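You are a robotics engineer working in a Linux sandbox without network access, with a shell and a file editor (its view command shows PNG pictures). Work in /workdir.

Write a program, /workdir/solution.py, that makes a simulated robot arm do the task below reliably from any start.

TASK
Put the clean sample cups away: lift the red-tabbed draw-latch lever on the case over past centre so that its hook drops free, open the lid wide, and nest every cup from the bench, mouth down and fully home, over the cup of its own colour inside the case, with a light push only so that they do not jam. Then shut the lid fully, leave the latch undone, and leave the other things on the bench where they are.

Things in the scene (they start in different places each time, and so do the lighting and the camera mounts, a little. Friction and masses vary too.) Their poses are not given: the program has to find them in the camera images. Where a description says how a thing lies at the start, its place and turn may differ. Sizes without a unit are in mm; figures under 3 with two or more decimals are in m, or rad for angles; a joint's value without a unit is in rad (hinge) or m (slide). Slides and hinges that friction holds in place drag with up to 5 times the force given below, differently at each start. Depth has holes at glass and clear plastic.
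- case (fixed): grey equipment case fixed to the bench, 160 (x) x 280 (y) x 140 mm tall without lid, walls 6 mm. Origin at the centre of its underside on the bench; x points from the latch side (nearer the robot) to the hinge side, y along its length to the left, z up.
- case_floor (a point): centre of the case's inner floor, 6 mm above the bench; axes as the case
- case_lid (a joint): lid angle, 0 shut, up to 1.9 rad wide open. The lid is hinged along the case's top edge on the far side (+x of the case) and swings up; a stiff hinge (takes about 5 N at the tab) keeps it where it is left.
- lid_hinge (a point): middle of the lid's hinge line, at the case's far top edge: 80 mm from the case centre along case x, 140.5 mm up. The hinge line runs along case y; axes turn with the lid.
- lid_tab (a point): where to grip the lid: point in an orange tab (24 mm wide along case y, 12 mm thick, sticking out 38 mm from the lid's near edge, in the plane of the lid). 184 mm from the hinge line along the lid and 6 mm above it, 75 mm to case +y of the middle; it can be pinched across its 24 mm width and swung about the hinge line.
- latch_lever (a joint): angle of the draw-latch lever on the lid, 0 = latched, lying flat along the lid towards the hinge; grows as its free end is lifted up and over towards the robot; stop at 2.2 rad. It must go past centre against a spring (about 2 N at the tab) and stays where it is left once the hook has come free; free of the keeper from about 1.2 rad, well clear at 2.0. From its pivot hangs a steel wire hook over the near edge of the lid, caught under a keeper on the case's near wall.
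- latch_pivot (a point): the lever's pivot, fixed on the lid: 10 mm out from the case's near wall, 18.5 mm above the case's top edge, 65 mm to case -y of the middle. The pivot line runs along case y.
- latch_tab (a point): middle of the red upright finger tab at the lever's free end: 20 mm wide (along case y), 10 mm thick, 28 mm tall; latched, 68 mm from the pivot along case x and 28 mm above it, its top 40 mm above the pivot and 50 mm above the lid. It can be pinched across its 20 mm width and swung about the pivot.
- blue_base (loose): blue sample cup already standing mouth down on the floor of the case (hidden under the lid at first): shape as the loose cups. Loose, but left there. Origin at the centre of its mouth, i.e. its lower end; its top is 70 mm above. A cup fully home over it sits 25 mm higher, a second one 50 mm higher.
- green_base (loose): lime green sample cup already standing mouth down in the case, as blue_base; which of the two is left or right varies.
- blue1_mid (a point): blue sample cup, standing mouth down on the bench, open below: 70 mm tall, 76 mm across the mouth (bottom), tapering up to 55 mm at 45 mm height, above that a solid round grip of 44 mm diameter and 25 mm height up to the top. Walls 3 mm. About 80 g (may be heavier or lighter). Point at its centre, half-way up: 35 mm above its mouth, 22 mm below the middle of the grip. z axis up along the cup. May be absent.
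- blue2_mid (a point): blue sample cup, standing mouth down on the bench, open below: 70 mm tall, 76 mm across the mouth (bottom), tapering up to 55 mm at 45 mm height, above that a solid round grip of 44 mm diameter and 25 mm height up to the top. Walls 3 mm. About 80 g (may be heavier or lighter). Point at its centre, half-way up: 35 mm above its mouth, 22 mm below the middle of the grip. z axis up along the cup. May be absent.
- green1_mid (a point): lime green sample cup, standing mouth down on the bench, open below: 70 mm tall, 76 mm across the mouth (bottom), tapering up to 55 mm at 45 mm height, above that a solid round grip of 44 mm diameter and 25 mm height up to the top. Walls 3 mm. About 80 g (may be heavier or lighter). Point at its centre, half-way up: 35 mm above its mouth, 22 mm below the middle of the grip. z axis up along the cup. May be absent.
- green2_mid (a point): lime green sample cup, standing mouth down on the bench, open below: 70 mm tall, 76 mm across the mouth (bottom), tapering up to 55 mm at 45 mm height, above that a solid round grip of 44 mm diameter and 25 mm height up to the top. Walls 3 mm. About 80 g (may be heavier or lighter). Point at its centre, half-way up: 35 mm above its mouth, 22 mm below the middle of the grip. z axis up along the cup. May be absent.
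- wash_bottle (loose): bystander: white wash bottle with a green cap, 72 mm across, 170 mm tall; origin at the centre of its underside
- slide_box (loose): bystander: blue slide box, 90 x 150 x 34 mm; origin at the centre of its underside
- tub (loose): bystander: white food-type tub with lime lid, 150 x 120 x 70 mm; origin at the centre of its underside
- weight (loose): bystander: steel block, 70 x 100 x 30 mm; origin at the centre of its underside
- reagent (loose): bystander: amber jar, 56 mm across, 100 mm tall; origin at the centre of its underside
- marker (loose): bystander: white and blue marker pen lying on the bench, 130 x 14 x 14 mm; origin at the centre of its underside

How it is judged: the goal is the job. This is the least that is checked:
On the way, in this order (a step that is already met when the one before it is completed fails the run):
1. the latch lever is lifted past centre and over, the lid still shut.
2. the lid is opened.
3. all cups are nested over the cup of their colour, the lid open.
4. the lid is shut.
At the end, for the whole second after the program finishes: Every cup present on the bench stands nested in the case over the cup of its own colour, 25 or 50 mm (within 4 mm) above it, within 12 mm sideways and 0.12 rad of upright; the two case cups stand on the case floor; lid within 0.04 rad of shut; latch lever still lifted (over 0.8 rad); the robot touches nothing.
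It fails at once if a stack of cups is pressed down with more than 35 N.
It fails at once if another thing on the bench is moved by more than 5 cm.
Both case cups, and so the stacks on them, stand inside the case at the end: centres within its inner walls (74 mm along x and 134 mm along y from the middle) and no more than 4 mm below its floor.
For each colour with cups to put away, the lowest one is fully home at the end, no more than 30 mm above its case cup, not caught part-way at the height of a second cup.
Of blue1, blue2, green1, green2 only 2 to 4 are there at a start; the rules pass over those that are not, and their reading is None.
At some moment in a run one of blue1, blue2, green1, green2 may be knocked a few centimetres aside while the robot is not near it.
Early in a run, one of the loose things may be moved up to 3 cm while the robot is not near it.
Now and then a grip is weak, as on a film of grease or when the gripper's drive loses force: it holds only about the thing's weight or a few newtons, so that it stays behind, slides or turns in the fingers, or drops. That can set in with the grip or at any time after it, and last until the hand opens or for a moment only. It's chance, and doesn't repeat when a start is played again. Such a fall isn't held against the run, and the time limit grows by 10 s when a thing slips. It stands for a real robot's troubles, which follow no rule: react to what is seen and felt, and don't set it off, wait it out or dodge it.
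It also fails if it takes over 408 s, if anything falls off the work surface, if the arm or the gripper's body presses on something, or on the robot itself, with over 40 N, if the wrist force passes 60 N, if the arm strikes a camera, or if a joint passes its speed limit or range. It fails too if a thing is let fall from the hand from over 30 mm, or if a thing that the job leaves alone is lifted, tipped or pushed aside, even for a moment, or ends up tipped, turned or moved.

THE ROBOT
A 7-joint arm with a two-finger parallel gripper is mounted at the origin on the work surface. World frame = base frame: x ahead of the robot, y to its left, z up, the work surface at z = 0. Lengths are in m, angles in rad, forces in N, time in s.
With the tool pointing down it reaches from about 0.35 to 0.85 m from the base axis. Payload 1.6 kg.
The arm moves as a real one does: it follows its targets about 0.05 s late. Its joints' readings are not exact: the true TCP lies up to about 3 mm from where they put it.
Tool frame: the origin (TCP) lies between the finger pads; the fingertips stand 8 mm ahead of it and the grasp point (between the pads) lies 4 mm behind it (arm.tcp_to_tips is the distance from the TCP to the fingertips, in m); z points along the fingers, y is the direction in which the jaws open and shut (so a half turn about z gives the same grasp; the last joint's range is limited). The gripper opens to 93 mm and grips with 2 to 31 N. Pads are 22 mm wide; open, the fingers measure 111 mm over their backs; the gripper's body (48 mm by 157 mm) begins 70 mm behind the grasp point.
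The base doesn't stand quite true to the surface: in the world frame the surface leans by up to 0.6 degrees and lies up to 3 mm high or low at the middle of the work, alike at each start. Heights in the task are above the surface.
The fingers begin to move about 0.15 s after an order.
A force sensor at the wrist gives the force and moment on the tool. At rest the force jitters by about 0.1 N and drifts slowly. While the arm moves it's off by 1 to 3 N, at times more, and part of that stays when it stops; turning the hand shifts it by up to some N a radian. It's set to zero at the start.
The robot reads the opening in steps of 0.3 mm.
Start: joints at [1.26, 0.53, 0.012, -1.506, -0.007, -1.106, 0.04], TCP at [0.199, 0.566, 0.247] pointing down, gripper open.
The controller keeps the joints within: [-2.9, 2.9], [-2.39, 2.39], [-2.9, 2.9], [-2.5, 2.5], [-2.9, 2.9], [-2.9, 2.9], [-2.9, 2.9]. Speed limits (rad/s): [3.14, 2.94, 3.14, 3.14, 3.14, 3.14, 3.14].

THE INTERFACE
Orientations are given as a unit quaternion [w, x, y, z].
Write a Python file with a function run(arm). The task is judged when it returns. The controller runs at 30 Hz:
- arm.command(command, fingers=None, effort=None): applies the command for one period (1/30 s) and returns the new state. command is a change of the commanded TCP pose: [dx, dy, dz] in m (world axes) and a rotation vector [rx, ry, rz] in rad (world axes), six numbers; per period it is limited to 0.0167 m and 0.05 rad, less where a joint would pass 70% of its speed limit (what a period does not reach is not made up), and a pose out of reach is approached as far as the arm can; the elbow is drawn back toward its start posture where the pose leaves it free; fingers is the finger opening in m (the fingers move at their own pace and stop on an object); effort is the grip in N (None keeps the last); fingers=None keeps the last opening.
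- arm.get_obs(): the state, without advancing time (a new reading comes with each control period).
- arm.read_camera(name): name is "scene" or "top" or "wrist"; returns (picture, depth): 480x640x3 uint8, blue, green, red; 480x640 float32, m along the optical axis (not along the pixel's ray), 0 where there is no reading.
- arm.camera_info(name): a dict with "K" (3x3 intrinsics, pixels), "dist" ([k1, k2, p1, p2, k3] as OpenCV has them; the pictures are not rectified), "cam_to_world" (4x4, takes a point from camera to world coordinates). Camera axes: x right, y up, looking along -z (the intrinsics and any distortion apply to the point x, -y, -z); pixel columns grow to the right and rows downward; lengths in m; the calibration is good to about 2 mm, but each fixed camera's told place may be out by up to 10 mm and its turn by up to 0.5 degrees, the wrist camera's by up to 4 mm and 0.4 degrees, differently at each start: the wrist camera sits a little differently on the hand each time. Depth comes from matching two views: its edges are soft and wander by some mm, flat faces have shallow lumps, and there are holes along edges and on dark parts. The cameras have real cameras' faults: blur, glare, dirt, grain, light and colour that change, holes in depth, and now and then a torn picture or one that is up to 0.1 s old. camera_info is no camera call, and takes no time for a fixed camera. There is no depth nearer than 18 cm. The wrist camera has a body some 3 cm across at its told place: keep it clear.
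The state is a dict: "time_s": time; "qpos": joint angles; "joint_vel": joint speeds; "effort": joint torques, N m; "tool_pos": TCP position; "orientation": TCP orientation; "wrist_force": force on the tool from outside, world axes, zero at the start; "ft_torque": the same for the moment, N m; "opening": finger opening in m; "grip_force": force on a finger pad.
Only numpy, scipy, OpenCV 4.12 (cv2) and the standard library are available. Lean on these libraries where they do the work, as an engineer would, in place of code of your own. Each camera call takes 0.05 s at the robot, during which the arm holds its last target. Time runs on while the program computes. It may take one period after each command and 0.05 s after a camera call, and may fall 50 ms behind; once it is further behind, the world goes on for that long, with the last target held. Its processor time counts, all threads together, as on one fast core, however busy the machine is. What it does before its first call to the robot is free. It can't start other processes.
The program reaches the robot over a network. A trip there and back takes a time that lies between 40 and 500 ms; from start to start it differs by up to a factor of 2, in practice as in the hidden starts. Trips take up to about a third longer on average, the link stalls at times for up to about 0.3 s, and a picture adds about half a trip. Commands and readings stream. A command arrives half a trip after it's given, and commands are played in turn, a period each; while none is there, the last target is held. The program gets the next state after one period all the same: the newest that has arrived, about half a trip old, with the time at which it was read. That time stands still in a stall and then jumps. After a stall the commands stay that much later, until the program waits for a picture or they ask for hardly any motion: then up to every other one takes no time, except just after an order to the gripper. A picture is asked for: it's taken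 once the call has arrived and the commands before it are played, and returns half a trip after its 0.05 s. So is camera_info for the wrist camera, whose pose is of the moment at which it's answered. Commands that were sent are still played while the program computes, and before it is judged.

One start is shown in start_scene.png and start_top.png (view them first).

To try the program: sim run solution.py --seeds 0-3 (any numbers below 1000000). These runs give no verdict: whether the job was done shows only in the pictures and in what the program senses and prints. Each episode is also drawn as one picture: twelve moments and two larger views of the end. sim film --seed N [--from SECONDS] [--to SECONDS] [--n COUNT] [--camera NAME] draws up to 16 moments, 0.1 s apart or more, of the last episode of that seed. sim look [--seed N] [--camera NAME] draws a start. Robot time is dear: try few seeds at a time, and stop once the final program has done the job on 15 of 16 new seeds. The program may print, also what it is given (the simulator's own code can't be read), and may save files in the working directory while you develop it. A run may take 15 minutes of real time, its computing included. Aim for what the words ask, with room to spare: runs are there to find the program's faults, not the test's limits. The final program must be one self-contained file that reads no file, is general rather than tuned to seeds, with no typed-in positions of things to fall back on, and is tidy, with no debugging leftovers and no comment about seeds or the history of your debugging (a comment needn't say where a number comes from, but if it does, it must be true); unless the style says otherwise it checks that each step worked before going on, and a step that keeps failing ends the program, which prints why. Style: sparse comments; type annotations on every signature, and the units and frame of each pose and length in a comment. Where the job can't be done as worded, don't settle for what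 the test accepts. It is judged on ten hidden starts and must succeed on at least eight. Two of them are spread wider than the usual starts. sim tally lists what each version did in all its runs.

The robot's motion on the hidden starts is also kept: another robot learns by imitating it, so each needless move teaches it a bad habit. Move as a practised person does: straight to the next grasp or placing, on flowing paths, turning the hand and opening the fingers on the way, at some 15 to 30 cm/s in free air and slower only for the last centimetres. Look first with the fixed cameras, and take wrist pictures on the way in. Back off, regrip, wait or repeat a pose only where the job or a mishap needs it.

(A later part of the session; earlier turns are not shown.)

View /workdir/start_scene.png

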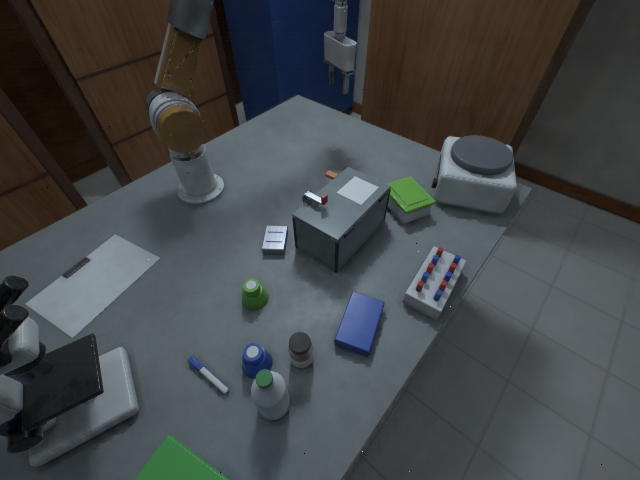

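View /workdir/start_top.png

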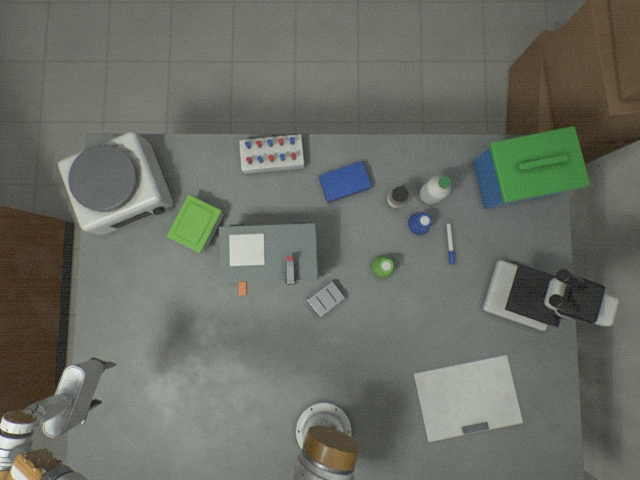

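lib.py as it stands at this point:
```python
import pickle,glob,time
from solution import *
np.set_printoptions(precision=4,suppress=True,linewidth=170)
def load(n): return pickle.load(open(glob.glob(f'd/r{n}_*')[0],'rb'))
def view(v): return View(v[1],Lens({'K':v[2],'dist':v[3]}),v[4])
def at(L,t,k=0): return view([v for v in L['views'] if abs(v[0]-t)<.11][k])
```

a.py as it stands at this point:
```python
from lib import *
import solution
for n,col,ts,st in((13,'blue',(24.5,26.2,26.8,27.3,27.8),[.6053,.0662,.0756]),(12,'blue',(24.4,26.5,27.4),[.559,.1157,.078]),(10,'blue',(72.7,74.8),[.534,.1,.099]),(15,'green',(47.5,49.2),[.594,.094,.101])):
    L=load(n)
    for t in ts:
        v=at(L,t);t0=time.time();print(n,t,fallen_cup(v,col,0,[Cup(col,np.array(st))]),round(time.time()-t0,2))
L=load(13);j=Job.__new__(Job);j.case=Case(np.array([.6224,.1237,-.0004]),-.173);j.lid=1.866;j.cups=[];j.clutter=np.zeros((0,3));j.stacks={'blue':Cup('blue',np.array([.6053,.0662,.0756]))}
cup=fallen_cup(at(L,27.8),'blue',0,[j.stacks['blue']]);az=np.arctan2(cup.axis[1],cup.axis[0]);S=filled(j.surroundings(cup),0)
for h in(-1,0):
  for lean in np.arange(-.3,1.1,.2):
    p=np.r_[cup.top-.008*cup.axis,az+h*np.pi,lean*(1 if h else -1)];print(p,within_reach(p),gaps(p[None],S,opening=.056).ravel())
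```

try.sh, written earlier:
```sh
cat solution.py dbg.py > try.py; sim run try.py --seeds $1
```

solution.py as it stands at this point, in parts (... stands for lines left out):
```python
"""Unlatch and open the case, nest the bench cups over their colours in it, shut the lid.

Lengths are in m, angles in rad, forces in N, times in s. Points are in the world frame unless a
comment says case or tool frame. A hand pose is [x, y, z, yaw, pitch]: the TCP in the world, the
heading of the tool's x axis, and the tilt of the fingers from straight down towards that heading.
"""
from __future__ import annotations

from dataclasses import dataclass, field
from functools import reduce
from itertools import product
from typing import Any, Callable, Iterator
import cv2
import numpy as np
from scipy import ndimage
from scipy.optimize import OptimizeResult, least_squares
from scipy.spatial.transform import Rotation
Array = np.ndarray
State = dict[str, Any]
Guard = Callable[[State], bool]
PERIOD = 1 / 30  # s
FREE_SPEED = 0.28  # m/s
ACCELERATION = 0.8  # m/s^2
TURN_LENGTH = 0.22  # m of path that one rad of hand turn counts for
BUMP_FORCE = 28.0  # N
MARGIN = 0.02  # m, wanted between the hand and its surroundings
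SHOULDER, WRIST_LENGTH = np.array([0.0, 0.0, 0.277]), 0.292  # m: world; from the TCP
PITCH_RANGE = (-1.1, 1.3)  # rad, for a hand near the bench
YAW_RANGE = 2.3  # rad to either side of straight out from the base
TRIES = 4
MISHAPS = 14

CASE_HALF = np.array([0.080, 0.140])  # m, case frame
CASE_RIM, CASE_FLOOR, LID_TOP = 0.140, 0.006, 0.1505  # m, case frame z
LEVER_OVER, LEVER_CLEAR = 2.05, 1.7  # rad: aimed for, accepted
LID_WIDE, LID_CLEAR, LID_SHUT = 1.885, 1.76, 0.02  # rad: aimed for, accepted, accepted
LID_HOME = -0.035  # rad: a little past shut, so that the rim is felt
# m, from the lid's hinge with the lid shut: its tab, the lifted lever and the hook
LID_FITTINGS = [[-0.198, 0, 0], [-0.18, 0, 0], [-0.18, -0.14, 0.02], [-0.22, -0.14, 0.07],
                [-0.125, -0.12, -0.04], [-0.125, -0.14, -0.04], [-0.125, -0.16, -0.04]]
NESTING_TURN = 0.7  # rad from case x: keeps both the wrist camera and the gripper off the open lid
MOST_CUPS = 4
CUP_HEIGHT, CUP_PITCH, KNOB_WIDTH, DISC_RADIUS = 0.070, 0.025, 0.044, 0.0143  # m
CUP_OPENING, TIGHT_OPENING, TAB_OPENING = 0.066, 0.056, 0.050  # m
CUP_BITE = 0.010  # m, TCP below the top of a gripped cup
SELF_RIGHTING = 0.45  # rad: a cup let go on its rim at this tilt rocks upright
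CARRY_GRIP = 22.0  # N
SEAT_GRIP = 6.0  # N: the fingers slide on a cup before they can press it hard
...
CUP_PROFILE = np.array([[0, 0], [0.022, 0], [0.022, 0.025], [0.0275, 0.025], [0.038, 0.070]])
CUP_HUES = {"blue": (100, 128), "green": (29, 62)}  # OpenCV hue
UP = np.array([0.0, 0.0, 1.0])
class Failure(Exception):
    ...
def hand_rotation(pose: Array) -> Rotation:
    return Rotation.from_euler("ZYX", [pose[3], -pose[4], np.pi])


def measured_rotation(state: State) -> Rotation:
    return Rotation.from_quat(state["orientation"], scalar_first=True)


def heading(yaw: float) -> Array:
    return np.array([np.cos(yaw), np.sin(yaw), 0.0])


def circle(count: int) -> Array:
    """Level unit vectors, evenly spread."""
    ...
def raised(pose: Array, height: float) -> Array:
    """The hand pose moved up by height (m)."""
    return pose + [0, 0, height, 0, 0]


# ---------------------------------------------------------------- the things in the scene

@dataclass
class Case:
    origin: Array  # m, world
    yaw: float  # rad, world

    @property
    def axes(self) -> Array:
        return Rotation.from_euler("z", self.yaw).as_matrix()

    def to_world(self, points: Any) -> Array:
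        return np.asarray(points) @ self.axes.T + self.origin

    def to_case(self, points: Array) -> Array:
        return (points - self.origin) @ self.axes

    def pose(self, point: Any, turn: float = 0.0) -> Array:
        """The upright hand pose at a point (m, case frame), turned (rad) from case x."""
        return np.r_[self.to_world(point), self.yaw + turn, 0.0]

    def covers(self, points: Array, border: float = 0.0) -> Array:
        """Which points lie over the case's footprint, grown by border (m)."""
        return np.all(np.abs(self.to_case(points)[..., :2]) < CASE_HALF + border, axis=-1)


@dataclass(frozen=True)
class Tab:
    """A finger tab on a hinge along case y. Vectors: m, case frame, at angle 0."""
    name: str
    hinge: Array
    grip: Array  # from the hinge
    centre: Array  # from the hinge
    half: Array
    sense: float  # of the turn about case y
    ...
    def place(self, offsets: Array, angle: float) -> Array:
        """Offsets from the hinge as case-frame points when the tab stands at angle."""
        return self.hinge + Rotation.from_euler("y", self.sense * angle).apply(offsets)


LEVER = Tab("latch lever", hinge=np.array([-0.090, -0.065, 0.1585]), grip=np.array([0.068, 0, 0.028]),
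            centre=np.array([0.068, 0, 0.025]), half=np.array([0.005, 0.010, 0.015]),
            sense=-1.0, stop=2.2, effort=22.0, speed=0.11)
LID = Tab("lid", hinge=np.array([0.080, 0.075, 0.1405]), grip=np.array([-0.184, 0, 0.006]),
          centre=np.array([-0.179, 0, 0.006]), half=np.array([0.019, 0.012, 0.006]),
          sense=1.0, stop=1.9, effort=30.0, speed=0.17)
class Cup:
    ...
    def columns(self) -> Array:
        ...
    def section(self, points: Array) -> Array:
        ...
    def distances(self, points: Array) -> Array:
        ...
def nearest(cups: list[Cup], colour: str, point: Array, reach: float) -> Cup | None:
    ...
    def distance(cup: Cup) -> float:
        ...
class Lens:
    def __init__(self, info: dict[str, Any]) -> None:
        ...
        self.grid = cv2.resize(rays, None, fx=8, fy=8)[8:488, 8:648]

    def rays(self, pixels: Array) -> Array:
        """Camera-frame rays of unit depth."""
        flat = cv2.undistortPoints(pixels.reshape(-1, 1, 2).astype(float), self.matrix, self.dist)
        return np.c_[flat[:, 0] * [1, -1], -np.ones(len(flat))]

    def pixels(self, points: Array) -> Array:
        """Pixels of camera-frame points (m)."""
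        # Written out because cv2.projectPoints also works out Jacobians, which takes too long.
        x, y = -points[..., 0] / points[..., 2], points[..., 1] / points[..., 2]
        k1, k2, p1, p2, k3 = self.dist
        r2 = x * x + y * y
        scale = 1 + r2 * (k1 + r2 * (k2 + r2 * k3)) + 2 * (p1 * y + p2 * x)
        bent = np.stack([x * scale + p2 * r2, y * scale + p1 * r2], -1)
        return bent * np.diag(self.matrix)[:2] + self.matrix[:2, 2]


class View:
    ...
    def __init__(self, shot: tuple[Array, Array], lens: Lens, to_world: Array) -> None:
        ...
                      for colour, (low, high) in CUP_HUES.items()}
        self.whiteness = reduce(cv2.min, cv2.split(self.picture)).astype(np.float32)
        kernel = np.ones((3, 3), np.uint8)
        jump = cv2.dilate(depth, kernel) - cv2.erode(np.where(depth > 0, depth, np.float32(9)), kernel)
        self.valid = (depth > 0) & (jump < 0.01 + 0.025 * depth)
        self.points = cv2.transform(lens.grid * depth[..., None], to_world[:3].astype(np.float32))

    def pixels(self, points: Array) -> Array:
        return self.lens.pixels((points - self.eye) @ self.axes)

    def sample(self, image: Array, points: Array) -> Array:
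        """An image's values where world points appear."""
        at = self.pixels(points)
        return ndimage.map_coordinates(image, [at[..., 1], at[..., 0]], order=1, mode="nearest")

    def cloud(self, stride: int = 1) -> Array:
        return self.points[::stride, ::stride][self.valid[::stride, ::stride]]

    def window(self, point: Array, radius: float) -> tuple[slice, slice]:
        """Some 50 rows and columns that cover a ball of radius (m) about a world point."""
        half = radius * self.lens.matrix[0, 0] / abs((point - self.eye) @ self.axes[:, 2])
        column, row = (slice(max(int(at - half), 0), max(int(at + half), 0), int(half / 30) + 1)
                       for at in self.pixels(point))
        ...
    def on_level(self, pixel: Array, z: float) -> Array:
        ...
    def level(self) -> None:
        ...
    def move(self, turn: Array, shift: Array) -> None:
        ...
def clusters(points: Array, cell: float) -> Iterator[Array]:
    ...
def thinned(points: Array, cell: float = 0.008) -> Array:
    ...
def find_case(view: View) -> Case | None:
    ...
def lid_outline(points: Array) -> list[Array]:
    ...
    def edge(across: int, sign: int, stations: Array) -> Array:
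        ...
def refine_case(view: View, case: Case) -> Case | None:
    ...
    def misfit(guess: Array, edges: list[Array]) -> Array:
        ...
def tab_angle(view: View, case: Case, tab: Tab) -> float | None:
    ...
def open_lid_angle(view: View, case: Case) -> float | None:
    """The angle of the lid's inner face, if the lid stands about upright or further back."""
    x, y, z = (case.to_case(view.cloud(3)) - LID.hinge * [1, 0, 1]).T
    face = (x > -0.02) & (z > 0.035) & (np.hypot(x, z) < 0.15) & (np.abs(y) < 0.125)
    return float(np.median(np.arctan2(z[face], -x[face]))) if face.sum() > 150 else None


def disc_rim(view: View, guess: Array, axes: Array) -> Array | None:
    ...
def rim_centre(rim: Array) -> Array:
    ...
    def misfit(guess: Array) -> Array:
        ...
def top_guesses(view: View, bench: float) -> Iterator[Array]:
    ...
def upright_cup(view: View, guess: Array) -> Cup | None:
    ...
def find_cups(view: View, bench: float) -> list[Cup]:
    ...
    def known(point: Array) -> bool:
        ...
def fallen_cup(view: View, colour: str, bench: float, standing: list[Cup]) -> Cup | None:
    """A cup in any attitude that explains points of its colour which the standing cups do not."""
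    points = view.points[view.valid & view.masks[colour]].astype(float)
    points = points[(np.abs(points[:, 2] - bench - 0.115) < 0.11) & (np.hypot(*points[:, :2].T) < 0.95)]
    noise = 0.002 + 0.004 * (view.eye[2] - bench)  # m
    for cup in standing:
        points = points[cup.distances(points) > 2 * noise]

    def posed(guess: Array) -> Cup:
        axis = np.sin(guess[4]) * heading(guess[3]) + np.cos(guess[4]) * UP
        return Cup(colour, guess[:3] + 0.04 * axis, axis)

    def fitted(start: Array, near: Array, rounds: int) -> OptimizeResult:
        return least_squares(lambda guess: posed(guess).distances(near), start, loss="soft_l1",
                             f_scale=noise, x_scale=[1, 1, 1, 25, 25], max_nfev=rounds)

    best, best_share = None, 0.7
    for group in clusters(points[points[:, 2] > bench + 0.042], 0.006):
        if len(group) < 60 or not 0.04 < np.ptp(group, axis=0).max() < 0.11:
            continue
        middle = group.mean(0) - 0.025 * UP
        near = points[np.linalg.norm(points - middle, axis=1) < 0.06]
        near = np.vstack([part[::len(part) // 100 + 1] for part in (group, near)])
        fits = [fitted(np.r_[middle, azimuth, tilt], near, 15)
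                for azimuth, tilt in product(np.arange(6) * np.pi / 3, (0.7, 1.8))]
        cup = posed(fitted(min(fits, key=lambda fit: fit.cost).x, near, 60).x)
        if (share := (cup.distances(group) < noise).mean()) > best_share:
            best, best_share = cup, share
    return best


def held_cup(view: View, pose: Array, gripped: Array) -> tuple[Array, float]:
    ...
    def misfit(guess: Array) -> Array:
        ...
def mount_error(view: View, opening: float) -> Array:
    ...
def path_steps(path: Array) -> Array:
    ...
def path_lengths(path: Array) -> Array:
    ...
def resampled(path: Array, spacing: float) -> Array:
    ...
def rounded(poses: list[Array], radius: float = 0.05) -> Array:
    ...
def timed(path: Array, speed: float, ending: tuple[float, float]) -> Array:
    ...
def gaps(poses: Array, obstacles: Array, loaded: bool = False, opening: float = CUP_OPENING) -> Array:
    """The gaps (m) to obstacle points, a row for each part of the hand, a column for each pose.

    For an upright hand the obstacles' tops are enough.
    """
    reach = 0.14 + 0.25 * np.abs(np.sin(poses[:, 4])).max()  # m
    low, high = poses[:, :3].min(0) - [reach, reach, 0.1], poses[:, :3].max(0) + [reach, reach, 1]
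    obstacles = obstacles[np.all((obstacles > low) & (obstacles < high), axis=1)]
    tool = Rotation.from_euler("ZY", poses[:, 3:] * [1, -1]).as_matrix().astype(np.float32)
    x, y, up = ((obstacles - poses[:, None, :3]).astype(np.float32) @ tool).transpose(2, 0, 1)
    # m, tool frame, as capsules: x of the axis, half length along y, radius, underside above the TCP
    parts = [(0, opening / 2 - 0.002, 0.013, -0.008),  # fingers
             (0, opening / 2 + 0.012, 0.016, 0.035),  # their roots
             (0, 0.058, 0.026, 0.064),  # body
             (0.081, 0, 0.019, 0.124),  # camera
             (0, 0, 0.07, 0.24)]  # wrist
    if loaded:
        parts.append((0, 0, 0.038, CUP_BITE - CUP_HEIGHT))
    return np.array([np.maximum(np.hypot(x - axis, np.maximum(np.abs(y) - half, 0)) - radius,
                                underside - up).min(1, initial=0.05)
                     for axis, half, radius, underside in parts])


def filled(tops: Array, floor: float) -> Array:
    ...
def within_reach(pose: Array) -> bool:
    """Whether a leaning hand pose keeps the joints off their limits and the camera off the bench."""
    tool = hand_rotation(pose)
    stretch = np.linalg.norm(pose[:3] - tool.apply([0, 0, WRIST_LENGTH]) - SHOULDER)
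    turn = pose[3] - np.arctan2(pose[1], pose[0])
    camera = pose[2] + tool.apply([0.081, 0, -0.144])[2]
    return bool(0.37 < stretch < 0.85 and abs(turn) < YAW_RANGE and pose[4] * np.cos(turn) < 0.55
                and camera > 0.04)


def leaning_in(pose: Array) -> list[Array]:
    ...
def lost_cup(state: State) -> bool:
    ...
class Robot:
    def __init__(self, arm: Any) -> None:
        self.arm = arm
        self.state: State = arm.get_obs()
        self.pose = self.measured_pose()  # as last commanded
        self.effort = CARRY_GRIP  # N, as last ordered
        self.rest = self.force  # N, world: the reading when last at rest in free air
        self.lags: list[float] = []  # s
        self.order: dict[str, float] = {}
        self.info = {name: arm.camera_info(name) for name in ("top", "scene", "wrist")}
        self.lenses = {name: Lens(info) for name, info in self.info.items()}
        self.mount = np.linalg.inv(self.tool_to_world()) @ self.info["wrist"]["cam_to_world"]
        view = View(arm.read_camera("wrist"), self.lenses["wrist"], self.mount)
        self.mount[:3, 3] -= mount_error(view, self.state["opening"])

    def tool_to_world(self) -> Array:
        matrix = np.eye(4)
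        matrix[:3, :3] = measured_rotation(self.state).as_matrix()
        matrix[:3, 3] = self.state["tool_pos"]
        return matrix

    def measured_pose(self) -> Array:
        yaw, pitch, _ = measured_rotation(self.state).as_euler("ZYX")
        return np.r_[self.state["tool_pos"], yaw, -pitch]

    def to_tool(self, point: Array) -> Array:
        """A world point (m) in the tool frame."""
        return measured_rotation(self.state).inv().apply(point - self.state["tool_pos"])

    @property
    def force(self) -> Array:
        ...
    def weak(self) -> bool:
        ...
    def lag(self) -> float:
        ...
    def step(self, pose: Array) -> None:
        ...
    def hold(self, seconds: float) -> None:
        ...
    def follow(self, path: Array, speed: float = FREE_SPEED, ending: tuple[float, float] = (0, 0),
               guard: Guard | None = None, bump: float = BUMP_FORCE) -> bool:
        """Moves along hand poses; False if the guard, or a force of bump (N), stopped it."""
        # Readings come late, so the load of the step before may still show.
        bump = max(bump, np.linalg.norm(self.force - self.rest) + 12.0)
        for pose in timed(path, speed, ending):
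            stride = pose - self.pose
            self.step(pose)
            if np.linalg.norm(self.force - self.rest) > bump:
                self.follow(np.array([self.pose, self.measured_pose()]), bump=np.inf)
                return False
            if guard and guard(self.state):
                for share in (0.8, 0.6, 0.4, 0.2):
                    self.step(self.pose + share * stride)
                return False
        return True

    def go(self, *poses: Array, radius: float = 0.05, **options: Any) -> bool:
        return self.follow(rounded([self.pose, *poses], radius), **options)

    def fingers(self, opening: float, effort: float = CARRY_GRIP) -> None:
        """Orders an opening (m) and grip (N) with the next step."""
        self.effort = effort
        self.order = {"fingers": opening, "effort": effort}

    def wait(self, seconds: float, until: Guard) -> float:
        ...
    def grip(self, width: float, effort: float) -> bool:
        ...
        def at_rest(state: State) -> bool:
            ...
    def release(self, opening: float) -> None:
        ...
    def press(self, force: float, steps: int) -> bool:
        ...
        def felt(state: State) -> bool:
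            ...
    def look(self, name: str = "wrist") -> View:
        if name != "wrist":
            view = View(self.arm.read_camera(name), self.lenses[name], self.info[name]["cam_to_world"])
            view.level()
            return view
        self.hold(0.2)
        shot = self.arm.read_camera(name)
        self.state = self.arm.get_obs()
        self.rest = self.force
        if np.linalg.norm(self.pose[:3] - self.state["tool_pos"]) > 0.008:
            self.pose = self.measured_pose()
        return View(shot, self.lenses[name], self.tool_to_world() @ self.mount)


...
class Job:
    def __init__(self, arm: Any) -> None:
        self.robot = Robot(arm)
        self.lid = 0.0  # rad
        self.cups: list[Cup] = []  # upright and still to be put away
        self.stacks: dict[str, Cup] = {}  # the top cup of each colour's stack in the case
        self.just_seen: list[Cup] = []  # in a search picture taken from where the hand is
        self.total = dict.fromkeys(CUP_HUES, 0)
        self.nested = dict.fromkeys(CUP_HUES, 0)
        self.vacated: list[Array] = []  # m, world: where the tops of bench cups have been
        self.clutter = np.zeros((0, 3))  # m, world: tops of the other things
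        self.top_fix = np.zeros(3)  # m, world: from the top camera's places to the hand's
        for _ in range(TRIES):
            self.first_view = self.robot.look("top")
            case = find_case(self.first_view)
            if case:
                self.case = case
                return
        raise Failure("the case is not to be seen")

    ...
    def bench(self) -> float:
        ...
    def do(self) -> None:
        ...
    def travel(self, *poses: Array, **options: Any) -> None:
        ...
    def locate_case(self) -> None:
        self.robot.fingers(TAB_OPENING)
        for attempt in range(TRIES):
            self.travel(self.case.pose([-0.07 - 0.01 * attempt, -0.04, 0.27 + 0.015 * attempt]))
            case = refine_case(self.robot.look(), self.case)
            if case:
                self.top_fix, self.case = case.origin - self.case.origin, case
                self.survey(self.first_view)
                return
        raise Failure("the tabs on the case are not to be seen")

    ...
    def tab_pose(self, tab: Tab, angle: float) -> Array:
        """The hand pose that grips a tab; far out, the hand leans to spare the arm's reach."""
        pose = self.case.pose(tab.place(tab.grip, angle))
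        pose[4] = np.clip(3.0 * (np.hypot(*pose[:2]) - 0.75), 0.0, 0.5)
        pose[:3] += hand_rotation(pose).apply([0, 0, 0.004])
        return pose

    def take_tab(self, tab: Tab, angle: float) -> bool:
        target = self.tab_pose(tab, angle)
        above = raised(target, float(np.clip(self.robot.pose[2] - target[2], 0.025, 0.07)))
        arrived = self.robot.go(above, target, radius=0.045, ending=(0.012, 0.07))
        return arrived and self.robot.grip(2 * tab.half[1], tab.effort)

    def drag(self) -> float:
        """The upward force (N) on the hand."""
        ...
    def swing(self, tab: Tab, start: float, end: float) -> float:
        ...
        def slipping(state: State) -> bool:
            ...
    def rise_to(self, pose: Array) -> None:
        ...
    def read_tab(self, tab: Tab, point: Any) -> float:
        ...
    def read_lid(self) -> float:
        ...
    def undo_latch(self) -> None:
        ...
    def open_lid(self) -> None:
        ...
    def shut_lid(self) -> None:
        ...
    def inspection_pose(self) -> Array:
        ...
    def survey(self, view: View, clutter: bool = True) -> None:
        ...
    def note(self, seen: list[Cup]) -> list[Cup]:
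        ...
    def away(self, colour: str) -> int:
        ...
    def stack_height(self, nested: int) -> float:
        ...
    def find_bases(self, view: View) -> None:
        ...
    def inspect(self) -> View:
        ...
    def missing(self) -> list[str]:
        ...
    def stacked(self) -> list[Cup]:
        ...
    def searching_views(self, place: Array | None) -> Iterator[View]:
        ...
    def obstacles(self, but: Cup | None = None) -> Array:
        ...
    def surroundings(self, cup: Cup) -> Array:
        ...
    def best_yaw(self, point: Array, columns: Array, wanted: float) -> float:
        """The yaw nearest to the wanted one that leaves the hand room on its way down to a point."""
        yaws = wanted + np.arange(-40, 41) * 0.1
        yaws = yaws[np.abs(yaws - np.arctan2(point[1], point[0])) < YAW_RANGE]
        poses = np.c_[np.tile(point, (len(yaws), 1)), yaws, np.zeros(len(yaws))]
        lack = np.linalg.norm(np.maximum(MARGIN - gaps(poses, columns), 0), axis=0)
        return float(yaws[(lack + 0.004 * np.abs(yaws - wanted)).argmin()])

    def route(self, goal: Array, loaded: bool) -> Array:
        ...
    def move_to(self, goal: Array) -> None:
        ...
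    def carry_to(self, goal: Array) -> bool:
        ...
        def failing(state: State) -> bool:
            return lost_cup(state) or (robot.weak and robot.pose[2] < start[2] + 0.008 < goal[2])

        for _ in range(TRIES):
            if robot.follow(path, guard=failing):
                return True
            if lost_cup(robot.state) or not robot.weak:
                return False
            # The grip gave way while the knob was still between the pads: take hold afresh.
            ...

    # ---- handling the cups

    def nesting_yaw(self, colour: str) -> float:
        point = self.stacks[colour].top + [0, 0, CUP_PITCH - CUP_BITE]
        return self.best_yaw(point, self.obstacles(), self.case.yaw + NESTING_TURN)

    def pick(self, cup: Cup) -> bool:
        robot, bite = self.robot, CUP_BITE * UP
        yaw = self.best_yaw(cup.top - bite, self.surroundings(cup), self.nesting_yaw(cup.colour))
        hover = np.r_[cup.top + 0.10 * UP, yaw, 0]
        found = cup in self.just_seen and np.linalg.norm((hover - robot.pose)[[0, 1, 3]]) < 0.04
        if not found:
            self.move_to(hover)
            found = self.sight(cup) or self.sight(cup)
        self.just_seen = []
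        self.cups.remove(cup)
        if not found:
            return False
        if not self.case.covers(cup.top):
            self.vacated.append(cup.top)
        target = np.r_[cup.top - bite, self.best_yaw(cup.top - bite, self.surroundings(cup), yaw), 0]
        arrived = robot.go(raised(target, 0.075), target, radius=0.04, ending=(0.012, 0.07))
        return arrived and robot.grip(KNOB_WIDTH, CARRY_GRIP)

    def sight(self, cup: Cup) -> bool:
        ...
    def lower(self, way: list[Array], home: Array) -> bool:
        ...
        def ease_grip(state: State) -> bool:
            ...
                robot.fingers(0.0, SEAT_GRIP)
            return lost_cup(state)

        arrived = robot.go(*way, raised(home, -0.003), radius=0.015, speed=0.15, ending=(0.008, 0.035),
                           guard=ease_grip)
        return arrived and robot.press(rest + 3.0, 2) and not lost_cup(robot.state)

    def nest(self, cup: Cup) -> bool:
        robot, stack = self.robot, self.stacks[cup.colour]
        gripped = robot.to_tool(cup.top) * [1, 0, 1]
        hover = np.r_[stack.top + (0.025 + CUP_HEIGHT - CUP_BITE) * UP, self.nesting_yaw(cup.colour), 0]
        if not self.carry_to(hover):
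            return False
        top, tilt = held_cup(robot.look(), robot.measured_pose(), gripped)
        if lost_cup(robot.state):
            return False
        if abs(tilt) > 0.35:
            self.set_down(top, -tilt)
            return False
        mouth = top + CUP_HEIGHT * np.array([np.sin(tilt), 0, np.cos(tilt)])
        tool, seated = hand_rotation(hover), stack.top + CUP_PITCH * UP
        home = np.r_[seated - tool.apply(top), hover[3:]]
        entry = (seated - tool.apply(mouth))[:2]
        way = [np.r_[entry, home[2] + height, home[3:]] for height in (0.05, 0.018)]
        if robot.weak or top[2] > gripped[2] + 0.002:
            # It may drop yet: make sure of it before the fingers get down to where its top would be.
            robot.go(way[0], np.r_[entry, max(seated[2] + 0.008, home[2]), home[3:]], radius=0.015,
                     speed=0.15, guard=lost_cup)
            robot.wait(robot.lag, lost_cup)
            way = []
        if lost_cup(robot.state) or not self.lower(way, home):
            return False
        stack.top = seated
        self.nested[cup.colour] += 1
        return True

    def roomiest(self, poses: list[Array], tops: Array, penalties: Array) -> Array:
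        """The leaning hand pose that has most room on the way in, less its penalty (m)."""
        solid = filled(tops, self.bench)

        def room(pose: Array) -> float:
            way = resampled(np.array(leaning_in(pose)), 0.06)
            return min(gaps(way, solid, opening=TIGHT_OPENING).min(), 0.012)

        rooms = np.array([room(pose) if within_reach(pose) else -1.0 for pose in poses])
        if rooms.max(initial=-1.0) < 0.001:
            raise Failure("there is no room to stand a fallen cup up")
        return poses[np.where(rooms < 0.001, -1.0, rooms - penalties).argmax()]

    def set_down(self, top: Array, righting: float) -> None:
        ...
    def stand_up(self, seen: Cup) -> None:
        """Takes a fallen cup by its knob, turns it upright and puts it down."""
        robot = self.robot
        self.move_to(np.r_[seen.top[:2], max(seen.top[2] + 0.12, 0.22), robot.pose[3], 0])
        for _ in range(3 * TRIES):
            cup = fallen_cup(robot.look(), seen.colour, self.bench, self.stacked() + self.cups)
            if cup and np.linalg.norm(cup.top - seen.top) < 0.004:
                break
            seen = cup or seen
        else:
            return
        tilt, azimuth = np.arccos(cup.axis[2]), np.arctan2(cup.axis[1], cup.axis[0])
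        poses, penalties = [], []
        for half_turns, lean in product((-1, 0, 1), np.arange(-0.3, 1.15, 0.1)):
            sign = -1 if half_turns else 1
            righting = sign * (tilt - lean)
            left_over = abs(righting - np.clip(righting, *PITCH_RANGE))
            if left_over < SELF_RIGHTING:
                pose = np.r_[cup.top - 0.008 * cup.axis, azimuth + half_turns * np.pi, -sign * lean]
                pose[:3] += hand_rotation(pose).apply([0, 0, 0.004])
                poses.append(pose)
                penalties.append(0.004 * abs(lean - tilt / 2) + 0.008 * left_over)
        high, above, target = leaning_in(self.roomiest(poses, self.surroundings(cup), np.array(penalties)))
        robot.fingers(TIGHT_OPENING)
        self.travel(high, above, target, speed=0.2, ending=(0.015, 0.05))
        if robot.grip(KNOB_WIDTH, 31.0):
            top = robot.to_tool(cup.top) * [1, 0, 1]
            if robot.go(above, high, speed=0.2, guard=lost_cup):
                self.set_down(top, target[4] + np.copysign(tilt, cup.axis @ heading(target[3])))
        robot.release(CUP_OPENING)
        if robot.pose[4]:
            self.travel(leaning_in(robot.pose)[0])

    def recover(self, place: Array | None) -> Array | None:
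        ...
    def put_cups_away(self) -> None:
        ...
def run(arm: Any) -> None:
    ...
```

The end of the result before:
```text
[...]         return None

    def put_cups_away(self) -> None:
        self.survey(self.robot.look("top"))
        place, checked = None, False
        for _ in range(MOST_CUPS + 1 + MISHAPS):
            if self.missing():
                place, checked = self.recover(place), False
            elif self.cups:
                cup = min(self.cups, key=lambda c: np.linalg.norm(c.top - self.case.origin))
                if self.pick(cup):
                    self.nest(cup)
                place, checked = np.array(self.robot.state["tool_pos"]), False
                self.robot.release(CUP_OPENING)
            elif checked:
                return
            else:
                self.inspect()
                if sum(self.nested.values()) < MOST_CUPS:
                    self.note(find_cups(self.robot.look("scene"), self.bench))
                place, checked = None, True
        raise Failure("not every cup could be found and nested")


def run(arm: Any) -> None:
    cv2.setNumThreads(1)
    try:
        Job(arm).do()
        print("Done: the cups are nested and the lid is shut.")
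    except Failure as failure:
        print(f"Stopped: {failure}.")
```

```bash
cd /workdir; cat > a.py <<'E'
from lib import *
L=load(0);V=[L['views'][0],L['views'][2]]
X=V[0][4].copy();X[:3,3]-=[.003,-.0012,0];I=[]
for v in V:
    w=View(v[1],Lens({'K':v[2],'dist':v[3]}),X);o=v[5]['opening']/2
    im=cv2.resize((255*(w.picture[270:440]/220.).clip(0,1)**.6).astype('uint8'),None,fx=3,fy=3,interpolation=cv2.INTER_CUBIC)
    for z in(-.03,-.04,-.05,-.06):
        for sg in(-1,1):
            for dy in(.01,.02,.03,.04):
                p=((w.pixels(np.array([.011,sg*(o+dy),z]))-[0,270]+.5)*3).astype(int);cv2.circle(im,tuple(p.tolist()),3,(0,0,255),-1)
    I.append(im)
cv2.imwrite('m.png',np.vstack(I))
E
python3 a.py
```

View /workdir/m.png

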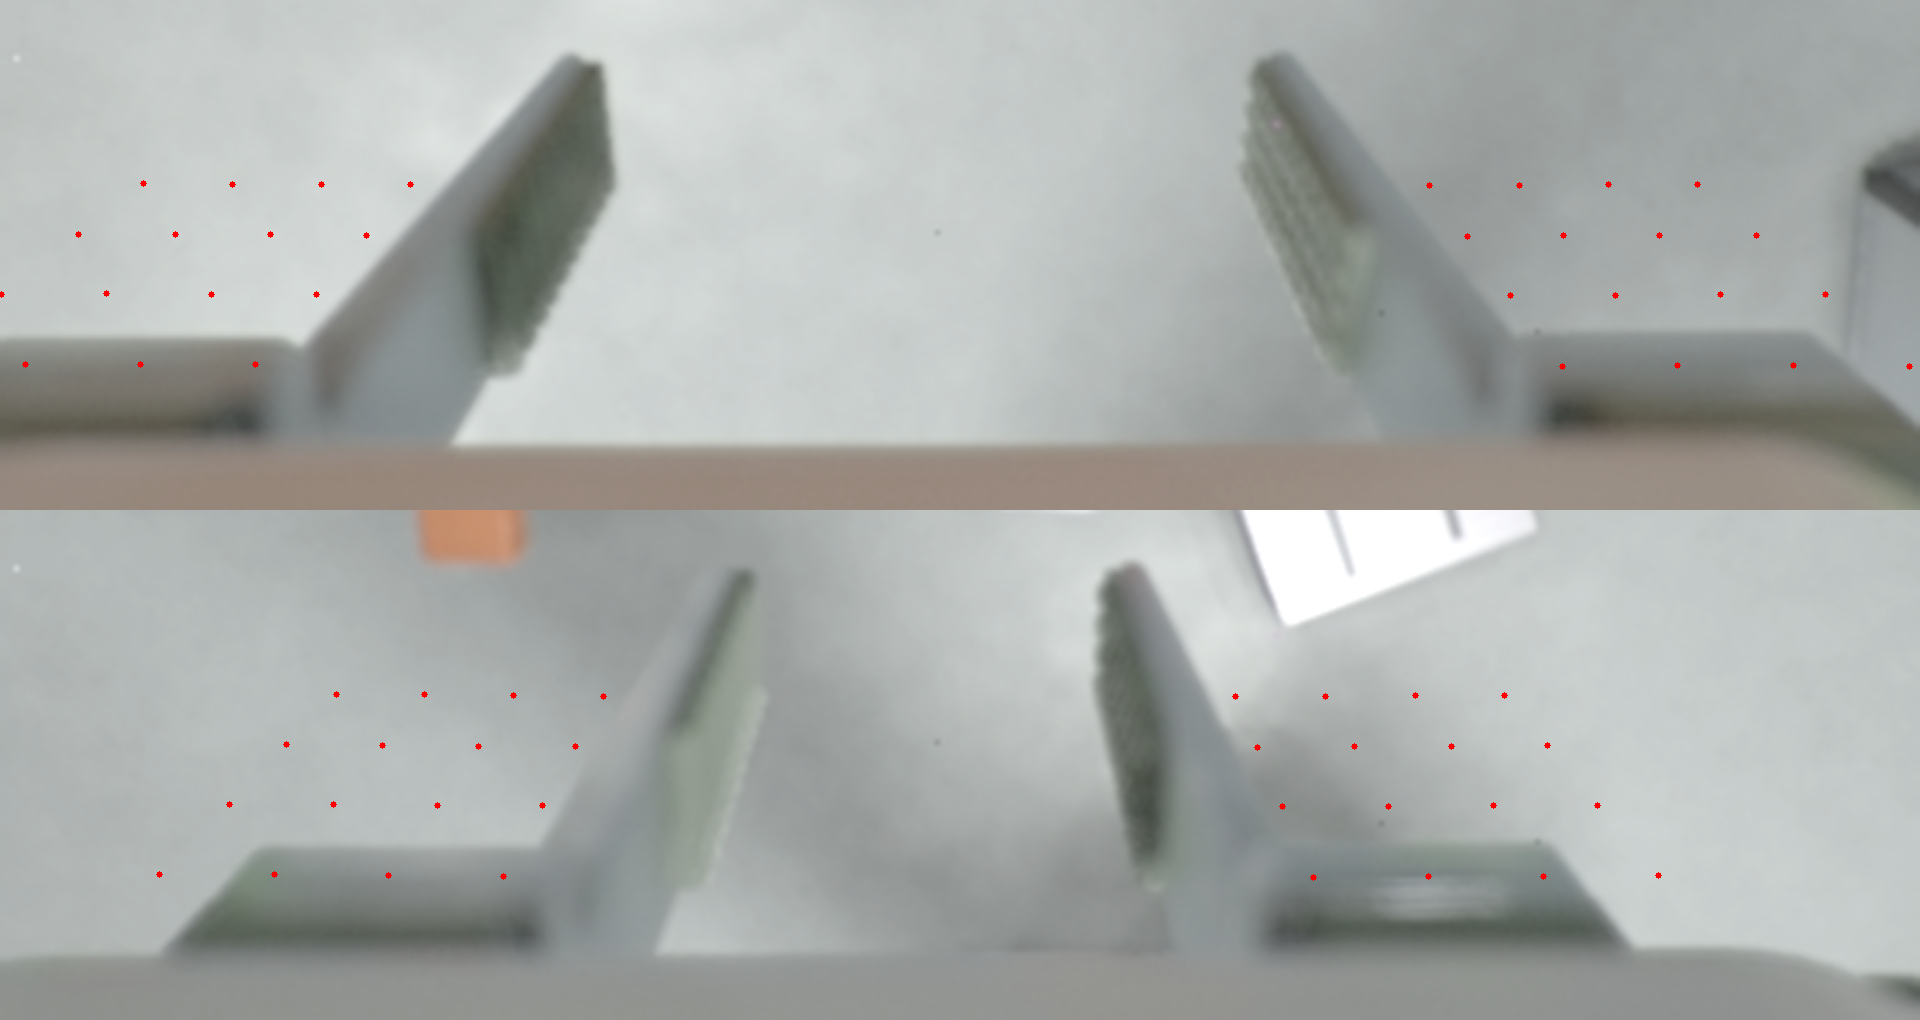

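```bash
cd /workdir; python3 - <<'E'
exec(open('ed.py').read())
rep("(0, opening / 2 + 0.012, 0.016, 0.035),  # their roots","(0, opening / 2 + 0.022, 0.014, 0.053),  # their carriages")
rep("(0, 0.058, 0.026, 0.064)","(0, 0.060, 0.026, 0.064)")
rep("YAW_RANGE = 2.3 ","YAW_RANGE = 2.7 ")
rep("abs(turn) < YAW_RANGE and","abs(turn) < YAW_RANGE - 0.4 and")
rep("(lack + 0.004 *","(lack ** 2 / MARGIN + 0.004 *")
rep("LEVER_CLEAR = 2.05, 1.7 ","LEVER_CLEAR = 2.05, 1.85 ")
rep("np.ptp(group, axis=0).max() < 0.11","np.ptp(group, axis=0).max() < 0.14")
rep("        self.pose = self.measured_pose()  # as last commanded\n","        self.pose = measured_pose(self.state, 0.0)  # as last commanded\n")
span("    def measured_pose(self)","    def to_tool(",'''    def measured_pose(self) -> Array:
        return measured_pose(self.state, self.pose[3])

''')
rep("def heading(",'''def measured_pose(state: State, near_yaw: float) -> Array:
    """The hand pose in a state, its yaw within half a turn of near_yaw (rad)."""
    yaw, pitch, _ = measured_rotation(state).as_euler("ZYX")
    return np.r_[state["tool_pos"], np.unwrap([near_yaw, yaw])[1], -pitch]


def heading(''')
rep("""            if lost_cup(robot.state) or not robot.weak:
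                return False
""","""            if lost_cup(robot.state):
                return False
            if np.linalg.norm(robot.pose[:3] - start[:3]) > 0.03:
                raise Failure("the cup ran into something")
""")
rep('"the tabs on the case are not to be seen"','"the edges of the lid are not to be seen"')
rep('''        """Offsets from the hinge as case-frame points when the tab stands at angle."""''','''        """Offsets from the hinge as points (m, case frame) when the tab stands at angle (rad)."""''')
rep("    half: Array\n","    half: Array  # of its size\n")
rep("    def to_world(self, points: Any) -> Array:\n",'    def to_world(self, points: Any) -> Array:\n        """Points (m) from the case frame to the world."""\n')
rep("    def to_case(self, points: Array) -> Array:\n",'    def to_case(self, points: Array) -> Array:\n        """Points (m) from the world to the case frame."""\n')
rep("    def tool_to_world(self) -> Array:\n",'    def tool_to_world(self) -> Array:\n        """The measured 4x4 transform (m)."""\n')
rep("""["cam_to_world"]
        view = View(arm""","""["cam_to_world"]  # m, tool frame
        view = View(arm""")
rep("        self.mount = np.linalg.inv(self.tool_to_world()) @ self.info[\"wrist\"][\"cam_to_world\"]  # m, tool frame\n","        # The wrist camera's pose (m, tool frame), corrected by where it sees the fingers.\n        self.mount = np.linalg.inv(self.tool_to_world()) @ self.info[\"wrist\"][\"cam_to_world\"]\n")
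rep("    def go(self, *poses: Array, radius: float = 0.05, **options: Any) -> bool:\n",'    def go(self, *poses: Array, radius: float = 0.05, **options: Any) -> bool:\n        """Follows a path by way of hand poses, its corners rounded by radius (m)."""\n')
rep("    def nest(self, cup: Cup) -> bool:\n",'    def nest(self, cup: Cup) -> None:\n        """Carries the gripped cup to its stack and seats it; a mishap leaves it missing."""\n')
i=s.index("    def nest("); j=s.index("    def roomiest(")
s=s[:i]+s[i:j].replace("return False","return").replace("        return True\n","").replace("* [1, 0, 1]\n","* [1, 0, 1]  # m, tool frame\n")+s[j:]
rep("            top = robot.to_tool(cup.top) * [1, 0, 1]\n","            top = robot.to_tool(cup.top) * [1, 0, 1]  # m, tool frame\n")
rep("    def pick(self, cup: Cup) -> bool:\n",'    def pick(self, cup: Cup) -> bool:\n        """Grips a cup by its knob, with a look at it on the way in."""\n')
rep("    def take_tab(self, tab: Tab, angle: float) -> bool:\n",'    def take_tab(self, tab: Tab, angle: float) -> bool:\n        """Pinches a tab that stands at angle (rad), coming from above."""\n')
rep("        self.total = dict.fromkeys(CUP_HUES, 0)\n","        self.total = dict.fromkeys(CUP_HUES, 0)  # cups seen outside the case at first\n")
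rep("# cups seen outside the case at first","# how many there are to put away")
rep("    def cloud(self, stride: int = 1) -> Array:\n",'    def cloud(self, stride: int = 1) -> Array:\n        """The points (m, world) that have depth."""\n')
rep("    def pixels(self, points: Array) -> Array:\n        return self.lens",'    def pixels(self, points: Array) -> Array:\n        """Pixels of world points (m)."""\n        return self.lens')
rep("comment says case or tool frame. A hand pose","comment says case or tool frame; those that come from Case.to_case or go into Case.pose or\nCase.to_world are in the case frame. A hand pose")
rep(""" A hand pose is [x, y, z, yaw, pitch]: the TCP in the world, the
heading of the tool's x axis, and the tilt of the fingers from straight down towards that heading.""","""

A hand pose is [x, y, z, yaw, pitch]: the TCP in the world (m), the heading of the tool's x axis
(rad), and the tilt of the fingers from straight down towards that heading (rad).""")
save()
E
cat > a.py <<'E'
from lib import *
j=Job.__new__(Job);j.case=Case(np.array([.6,.12,0]),0.1);j.lid=1.85;j.cups=[];j.clutter=np.zeros((0,3))
for p in([0,-63],[5,-63],[10,63],[15,-63],[20,63],[30,-63],[-25,63],[0,-92],[0,92]):
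    j.stacks={'blue':Cup('blue',j.case.to_world([p[0]/1e3,p[1]/1e3,.076]))};y=j.nesting_yaw('blue')
    print(p,round(y-.1,2),gaps(np.r_[j.stacks['blue'].top+[0,0,.015],y,0][None],j.obstacles()).ravel())
E
python3 a.py; awk 'length>112' solution.py; python3 -m pyflakes solution.py 2>&1 | head; time sh try.sh 107,108,115,116; tail -n 200 d/e1[6-9]_* | grep -v -e take_tab -e lower -e 'find_c' -e mount| cut -c1-150
```

```text
[0, -63] 0.7 [0.0343 0.015  0.015  0.0168 0.05  ]
[5, -63] 0.7 [0.0344 0.0151 0.0142 0.0161 0.0491]
[10, 63] 0.7 [0.031  0.0146 0.011  0.0115 0.0441]
[15, -63] 2.6 [0.0301 0.0102 0.0136 0.05   0.0391]
[20, 63] 2.7 [0.028  0.0075 0.014  0.05   0.0367]
[30, -63] -2.7 [0.0181 0.0066 0.004  0.05   0.0367]
[-25, 63] 0.5 [0.0214 0.0089 0.015  0.0315 0.05  ]
[0, -92] 1.2 [0.0178 0.0085 0.0038 0.0357 0.05  ]
[0, 92] 0.9 [0.01   0.004  0.0128 0.0297 0.05  ]
seed 107: ran (45.21 s, 0.07 s of it while the program computed)
  peaks (forces smoothed over 0.04 s; joint_speed as a share of its limit): {'wrist_N': 17.45, 'joint_speed': 0.32}
  printed:
    Done: the cups are nested and the lid is shut.
    d/r16_4169.pkl
seed 108: ran (58.85 s, 0.14 s of it while the program computed)
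  peaks (forces smoothed over 0.04 s; joint_speed as a share of its limit): {'wrist_N': 21.33, 'joint_speed': 0.38}
  printed:
    Done: the cups are nested and the lid is shut.
    d/r18_4116.pkl
seed 115: ran (53.64 s, 0.17 s of it while the program computed)
  peaks (forces smoothed over 0.04 s; joint_speed as a share of its limit): {'wrist_N': 19.46, 'joint_speed': 0.31}
  printed:
    Done: the cups are nested and the lid is shut.
    d/r17_4116.pkl
seed 116: ran (65.98 s, 0.17 s of it while the program computed)
  peaks (forces smoothed over 0.04 s; joint_speed as a share of its limit): {'wrist_N': 19.86, 'joint_speed': 0.31}
  printed:
    Done: the cups are nested and the lid is shut.
    d/r19_4073.pkl
seed 107 drawn, picture: /workdir/pics/film_21_107.png
seed 108 drawn, picture: /workdir/pics/film_21_108.png
seed 115 drawn, picture: /workdir/pics/film_21_115.png
seed 116 drawn, picture: /workdir/pics/film_21_116.png
4 run
==> d/e16_4169.txt <==
5.0-5.0 refine_case  -> Case(origin=array([ 0.6208,  0.0305, -0.0004]), yaw=0.09456258434030747)
6.0-6.7 grip (0.0200, 22.0000) -> True
6.7-8.4 swing (latch lever, 0.0000, 2.0500) -> 2.0500
10.2-10.2 tab_angle  -> 2.0500
11.3-12.0 grip (0.0240, 30.0000) -> True
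12.0-14.4 swing (lid, 0.0000, 1.8850) -> 1.8850
16.7-16.7 open_lid_angle  -> 1.8626
16.7-16.7 best_yaw  -> 0.7946
16.7-16.7 best_yaw  -> 0.7946
19.4-19.4 best_yaw  -> 0.7946
20.4-21.1 grip (0.0440, 22.0000) -> True
16.7-21.1 pick (green[ 0.4634 -0.0922  0.0686]) -> True
21.1-21.1 best_yaw  -> 0.7946
23.7-23.7 held_cup  -> ([-0.0014 -0.0003 -0.0093], 0.0000)
24.7-24.9 press (2.0603, 2) -> True
21.1-24.9 nest (green[ 0.4634 -0.0922  0.0686]) -> None
25.1-25.1 best_yaw  -> 0.7946
25.1-25.1 best_yaw  -> 0.7946
27.8-27.8 best_yaw  -> 0.7946
28.8-29.5 grip (0.0440, 22.0000) -> True
25.1-29.5 pick (green[ 0.6408 -0.2493  0.067 ]) -> True
29.5-29.5 best_yaw  -> 0.7946
32.5-32.5 held_cup  -> ([-0.0014 -0.0003 -0.0093], 0.0000)
33.4-33.8 press (2.5951, 2) -> True
29.5-33.8 nest (green[ 0.6408 -0.2493  0.067 ]) -> None
35.9-35.9 open_lid_angle  -> 1.8639
34.0-35.9 inspect () -> view
37.9-38.8 grip (0.0240, 30.0000) -> True
38.8-41.5 swing (lid, 1.8639, -0.0350) -> -0.0350
41.5-41.8 press (5.0937, 4) -> True
43.7-43.7 tab_angle  -> -0.0060

==> d/e17_4116.txt <==
3.9-3.9 refine_case  -> Case(origin=array([ 0.543 ,  0.2236, -0.0012]), yaw=0.11873795059011388)
4.9-5.5 grip (0.0200, 22.0000) -> True
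5.5-7.2 swing (latch lever, 0.0000, 2.0500) -> 2.0500
8.9-8.9 tab_angle  -> 2.0820
10.1-10.7 grip (0.0240, 30.0000) -> True
10.7-13.1 swing (lid, 0.0000, 1.8850) -> 1.8850
15.2-15.2 open_lid_angle  -> 1.8831
15.2-15.2 best_yaw  -> 0.8187
15.2-15.2 best_yaw  -> 0.8187
18.4-18.4 best_yaw  -> 0.8187
19.4-19.9 grip (0.0440, 22.0000) -> True
15.2-19.9 pick (blue[ 0.585  -0.1571  0.0657]) -> True
19.9-19.9 best_yaw  -> 0.8187
23.0-23.0 held_cup  -> ([-0.0024 -0.0005 -0.0093], 0.0000)
24.0-24.2 press (2.1721, 2) -> True
19.9-24.2 nest (blue[ 0.585  -0.1571  0.0657]) -> None
24.3-24.3 best_yaw  -> 0.7187
24.3-24.3 best_yaw  -> 0.7187
27.3-27.3 best_yaw  -> 0.7187
28.3-28.8 grip (0.0440, 22.0000) -> True
24.3-28.8 pick (green[ 0.3742 -0.2166  0.066 ]) -> True
28.8-28.8 best_yaw  -> 0.7187
32.6-32.6 held_cup  -> ([-0.0014 -0.0004 -0.0094], 0.0000)
33.6-33.7 press (1.8857, 2) -> True
28.8-33.7 nest (green[ 0.3742 -0.2166  0.066 ]) -> None
33.9-33.9 best_yaw  -> 0.8187
33.9-33.9 best_yaw  -> 0.8187
37.2-37.2 best_yaw  -> 0.8187
38.2-38.8 grip (0.0440, 22.0000) -> True
33.9-38.8 pick (blue[ 0.4779 -0.2788  0.0657]) -> True
38.8-38.8 best_yaw  -> 0.8187
42.1-42.1 held_cup  -> ([-0.0017 -0.0004 -0.0094], 0.0000)
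43.0-43.2 press (2.0292, 2) -> True
38.8-43.2 nest (blue[ 0.4779 -0.2788  0.0657]) -> None
45.3-45.3 open_lid_angle  -> 1.8843
43.4-45.3 inspect () -> view
47.0-47.7 grip (0.0240, 30.0000) -> True
47.7-50.4 swing (lid, 1.8843, -0.0350) -> -0.0350
50.4-50.5 press (7.0533, 4) -> True
52.2-52.2 tab_angle  -> -0.0060

==> d/e18_4116.txt <==
4.3-4.3 refine_case  -> Case(origin=array([ 0.6074,  0.0359, -0.0034]), yaw=-0.0712062442546791)
5.4-6.0 grip (0.0200, 22.0000) -> True
6.0-7.7 swing (latch lever, 0.0000, 2.0500) -> 2.0500
9.4-9.4 tab_angle  -> 2.1060
10.6-11.2 grip (0.0240, 30.0000) -> True
11.2-13.6 swing (lid, 0.0000, 1.8850) -> 1.8850
15.8-15.8 open_lid_angle  -> 1.8800
15.8-15.8 best_yaw  -> 0.5288
15.8-15.8 best_yaw  -> 1.8288
18.9-18.9 best_yaw  -> 1.8288
19.9-20.4 grip (0.0440, 22.0000) -> True
15.8-20.4 pick (green[ 0.6689 -0.176   0.0657]) -> True
20.4-20.4 best_yaw  -> 0.5288
23.7-23.7 held_cup  -> ([-0.001  -0.0002 -0.0093], 0.0000)
24.7-24.7 press (2.1693, 2) -> True
20.4-24.7 nest (green[ 0.6689 -0.176   0.0657]) -> None
24.9-24.9 best_yaw  -> 0.6288
24.9-24.9 best_yaw  -> 0.6288
27.3-27.3 best_yaw  -> 0.6288
28.3-28.9 grip (0.0440, 22.0000) -> True
24.9-28.9 pick (blue[ 0.5478 -0.2134  0.0654]) -> True
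28.9-28.9 best_yaw  -> 0.6288
31.3-31.3 held_cup  -> ([ 0.0004 -0.     -0.0137], 0.0000)
32.3-32.3 press (2.2260, 2) -> True
28.9-32.3 nest (blue[ 0.5478 -0.2134  0.0654]) -> None
32.5-32.5 best_yaw  -> 0.6288
32.5-32.5 best_yaw  -> 0.6288
34.8-34.8 best_yaw  -> 0.6288
35.7-36.3 grip (0.0440, 22.0000) -> True
32.5-36.3 pick (blue[ 0.3967 -0.2043  0.0659]) -> True
36.3-36.3 best_yaw  -> 0.6288
38.9-38.9 held_cup  -> ([-0.002  -0.0002 -0.0095], 0.0000)
39.9-40.0 press (1.7691, 2) -> True
36.3-40.0 nest (blue[ 0.3967 -0.2043  0.0659]) -> None
40.2-40.2 best_yaw  -> 0.6288
40.2-40.2 best_yaw  -> 0.6288
42.8-42.8 best_yaw  -> 0.6288
43.8-44.4 grip (0.0440, 22.0000) -> True
40.2-44.4 pick (green[ 0.5352 -0.3937  0.0646]) -> True
44.4-44.4 best_yaw  -> 0.6288
47.7-47.7 held_cup  -> ([ 0.0006 -0.     -0.0135], 0.0000)
48.6-48.6 press (1.7898, 2) -> True
44.4-48.6 nest (green[ 0.5352 -0.3937  0.0646]) -> None
50.7-50.7 open_lid_angle  -> 1.8814
48.9-50.7 inspect () -> view
52.1-52.8 grip (0.0240, 30.0000) -> True
52.8-55.5 swing (lid, 1.8814, -0.0350) -> -0.0350
55.5-55.6 press (8.2085, 4) -> True
57.4-57.4 tab_angle  -> -0.0020

==> d/e19_4073.txt <==
3.7-3.7 refine_case  -> Case(origin=array([0.5308, 0.2571, 0.0009]), yaw=0.1689926702922916)
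4.8-5.4 grip (0.0200, 22.0000) -> True
5.4-7.1 swing (latch lever, 0.0000, 2.0500) -> 2.0500
9.0-9.0 tab_angle  -> 2.0540
10.1-10.7 grip (0.0240, 30.0000) -> True
10.7-13.1 swing (lid, 0.0000, 1.8850) -> 1.8850
15.3-15.3 open_lid_angle  -> 1.8787
15.3-15.3 best_yaw  -> 0.9690
15.3-15.3 best_yaw  -> 0.9690
18.5-18.5 best_yaw  -> 0.9690
19.5-20.1 grip (0.0440, 22.0000) -> True
15.3-20.1 pick (green[ 0.7129 -0.1051  0.0677]) -> True
20.1-20.1 best_yaw  -> 0.9690
23.6-23.6 held_cup  -> ([-0.002  -0.0002 -0.0092], 0.0000)
24.6-24.7 press (2.3179, 2) -> True
20.1-24.7 nest (green[ 0.7129 -0.1051  0.0677]) -> None
24.9-24.9 best_yaw  -> 0.8690
24.9-24.9 best_yaw  -> 0.7690
28.0-28.0 best_yaw  -> 0.7690
29.0-29.5 grip (0.0440, 22.0000) -> True
24.9-29.5 pick (blue[ 0.5876 -0.147   0.0675]) -> True
29.5-29.5 best_yaw  -> 0.8690
32.8-32.8 held_cup  -> ([-0.0015 -0.0002 -0.0096], 0.0000)
33.8-33.9 press (2.6323, 2) -> True
29.5-33.9 nest (blue[ 0.5876 -0.147   0.0675]) -> None
34.2-34.2 best_yaw  -> 0.8690
34.2-34.2 best_yaw  -> 0.8690
37.3-37.3 best_yaw  -> 0.8690
38.3-38.9 grip (0.0440, 22.0000) -> True
34.2-38.9 pick (blue[ 0.3798 -0.2226  0.0677]) -> True
38.9-38.9 best_yaw  -> 0.8690
40.1-40.7 grip (0.0440, 22.0000) -> True
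44.0-44.0 held_cup  -> ([-0.0019 -0.0002 -0.0096], 0.0000)
45.0-45.2 press (2.8407, 2) -> True
38.9-45.2 nest (blue[ 0.3798 -0.2226  0.0677]) -> None
45.4-45.4 best_yaw  -> 0.8690
45.4-45.4 best_yaw  -> 0.8690
48.8-48.8 best_yaw  -> 0.8690
49.9-50.4 grip (0.0440, 22.0000) -> True
45.4-50.4 pick (green[ 0.5711 -0.4247  0.0661]) -> True
50.4-50.4 best_yaw  -> 0.8690
54.7-54.7 held_cup  -> ([-0.0021 -0.0002 -0.0094], 0.0000)
55.7-55.8 press (2.4858, 2) -> True
50.4-55.8 nest (green[ 0.5711 -0.4247  0.0661]) -> None
58.0-58.0 open_lid_angle  -> 1.8840
56.1-58.0 inspect () -> view
59.4-60.0 grip (0.0240, 30.0000) -> True
60.0-62.7 swing (lid, 1.8840, -0.0350) -> -0.0350
62.7-62.8 press (6.1455, 4) -> True
64.5-64.5 tab_angle  -> -0.0060

real	5m2.365s
user	0m0.105s
sys	0m0.014s
```

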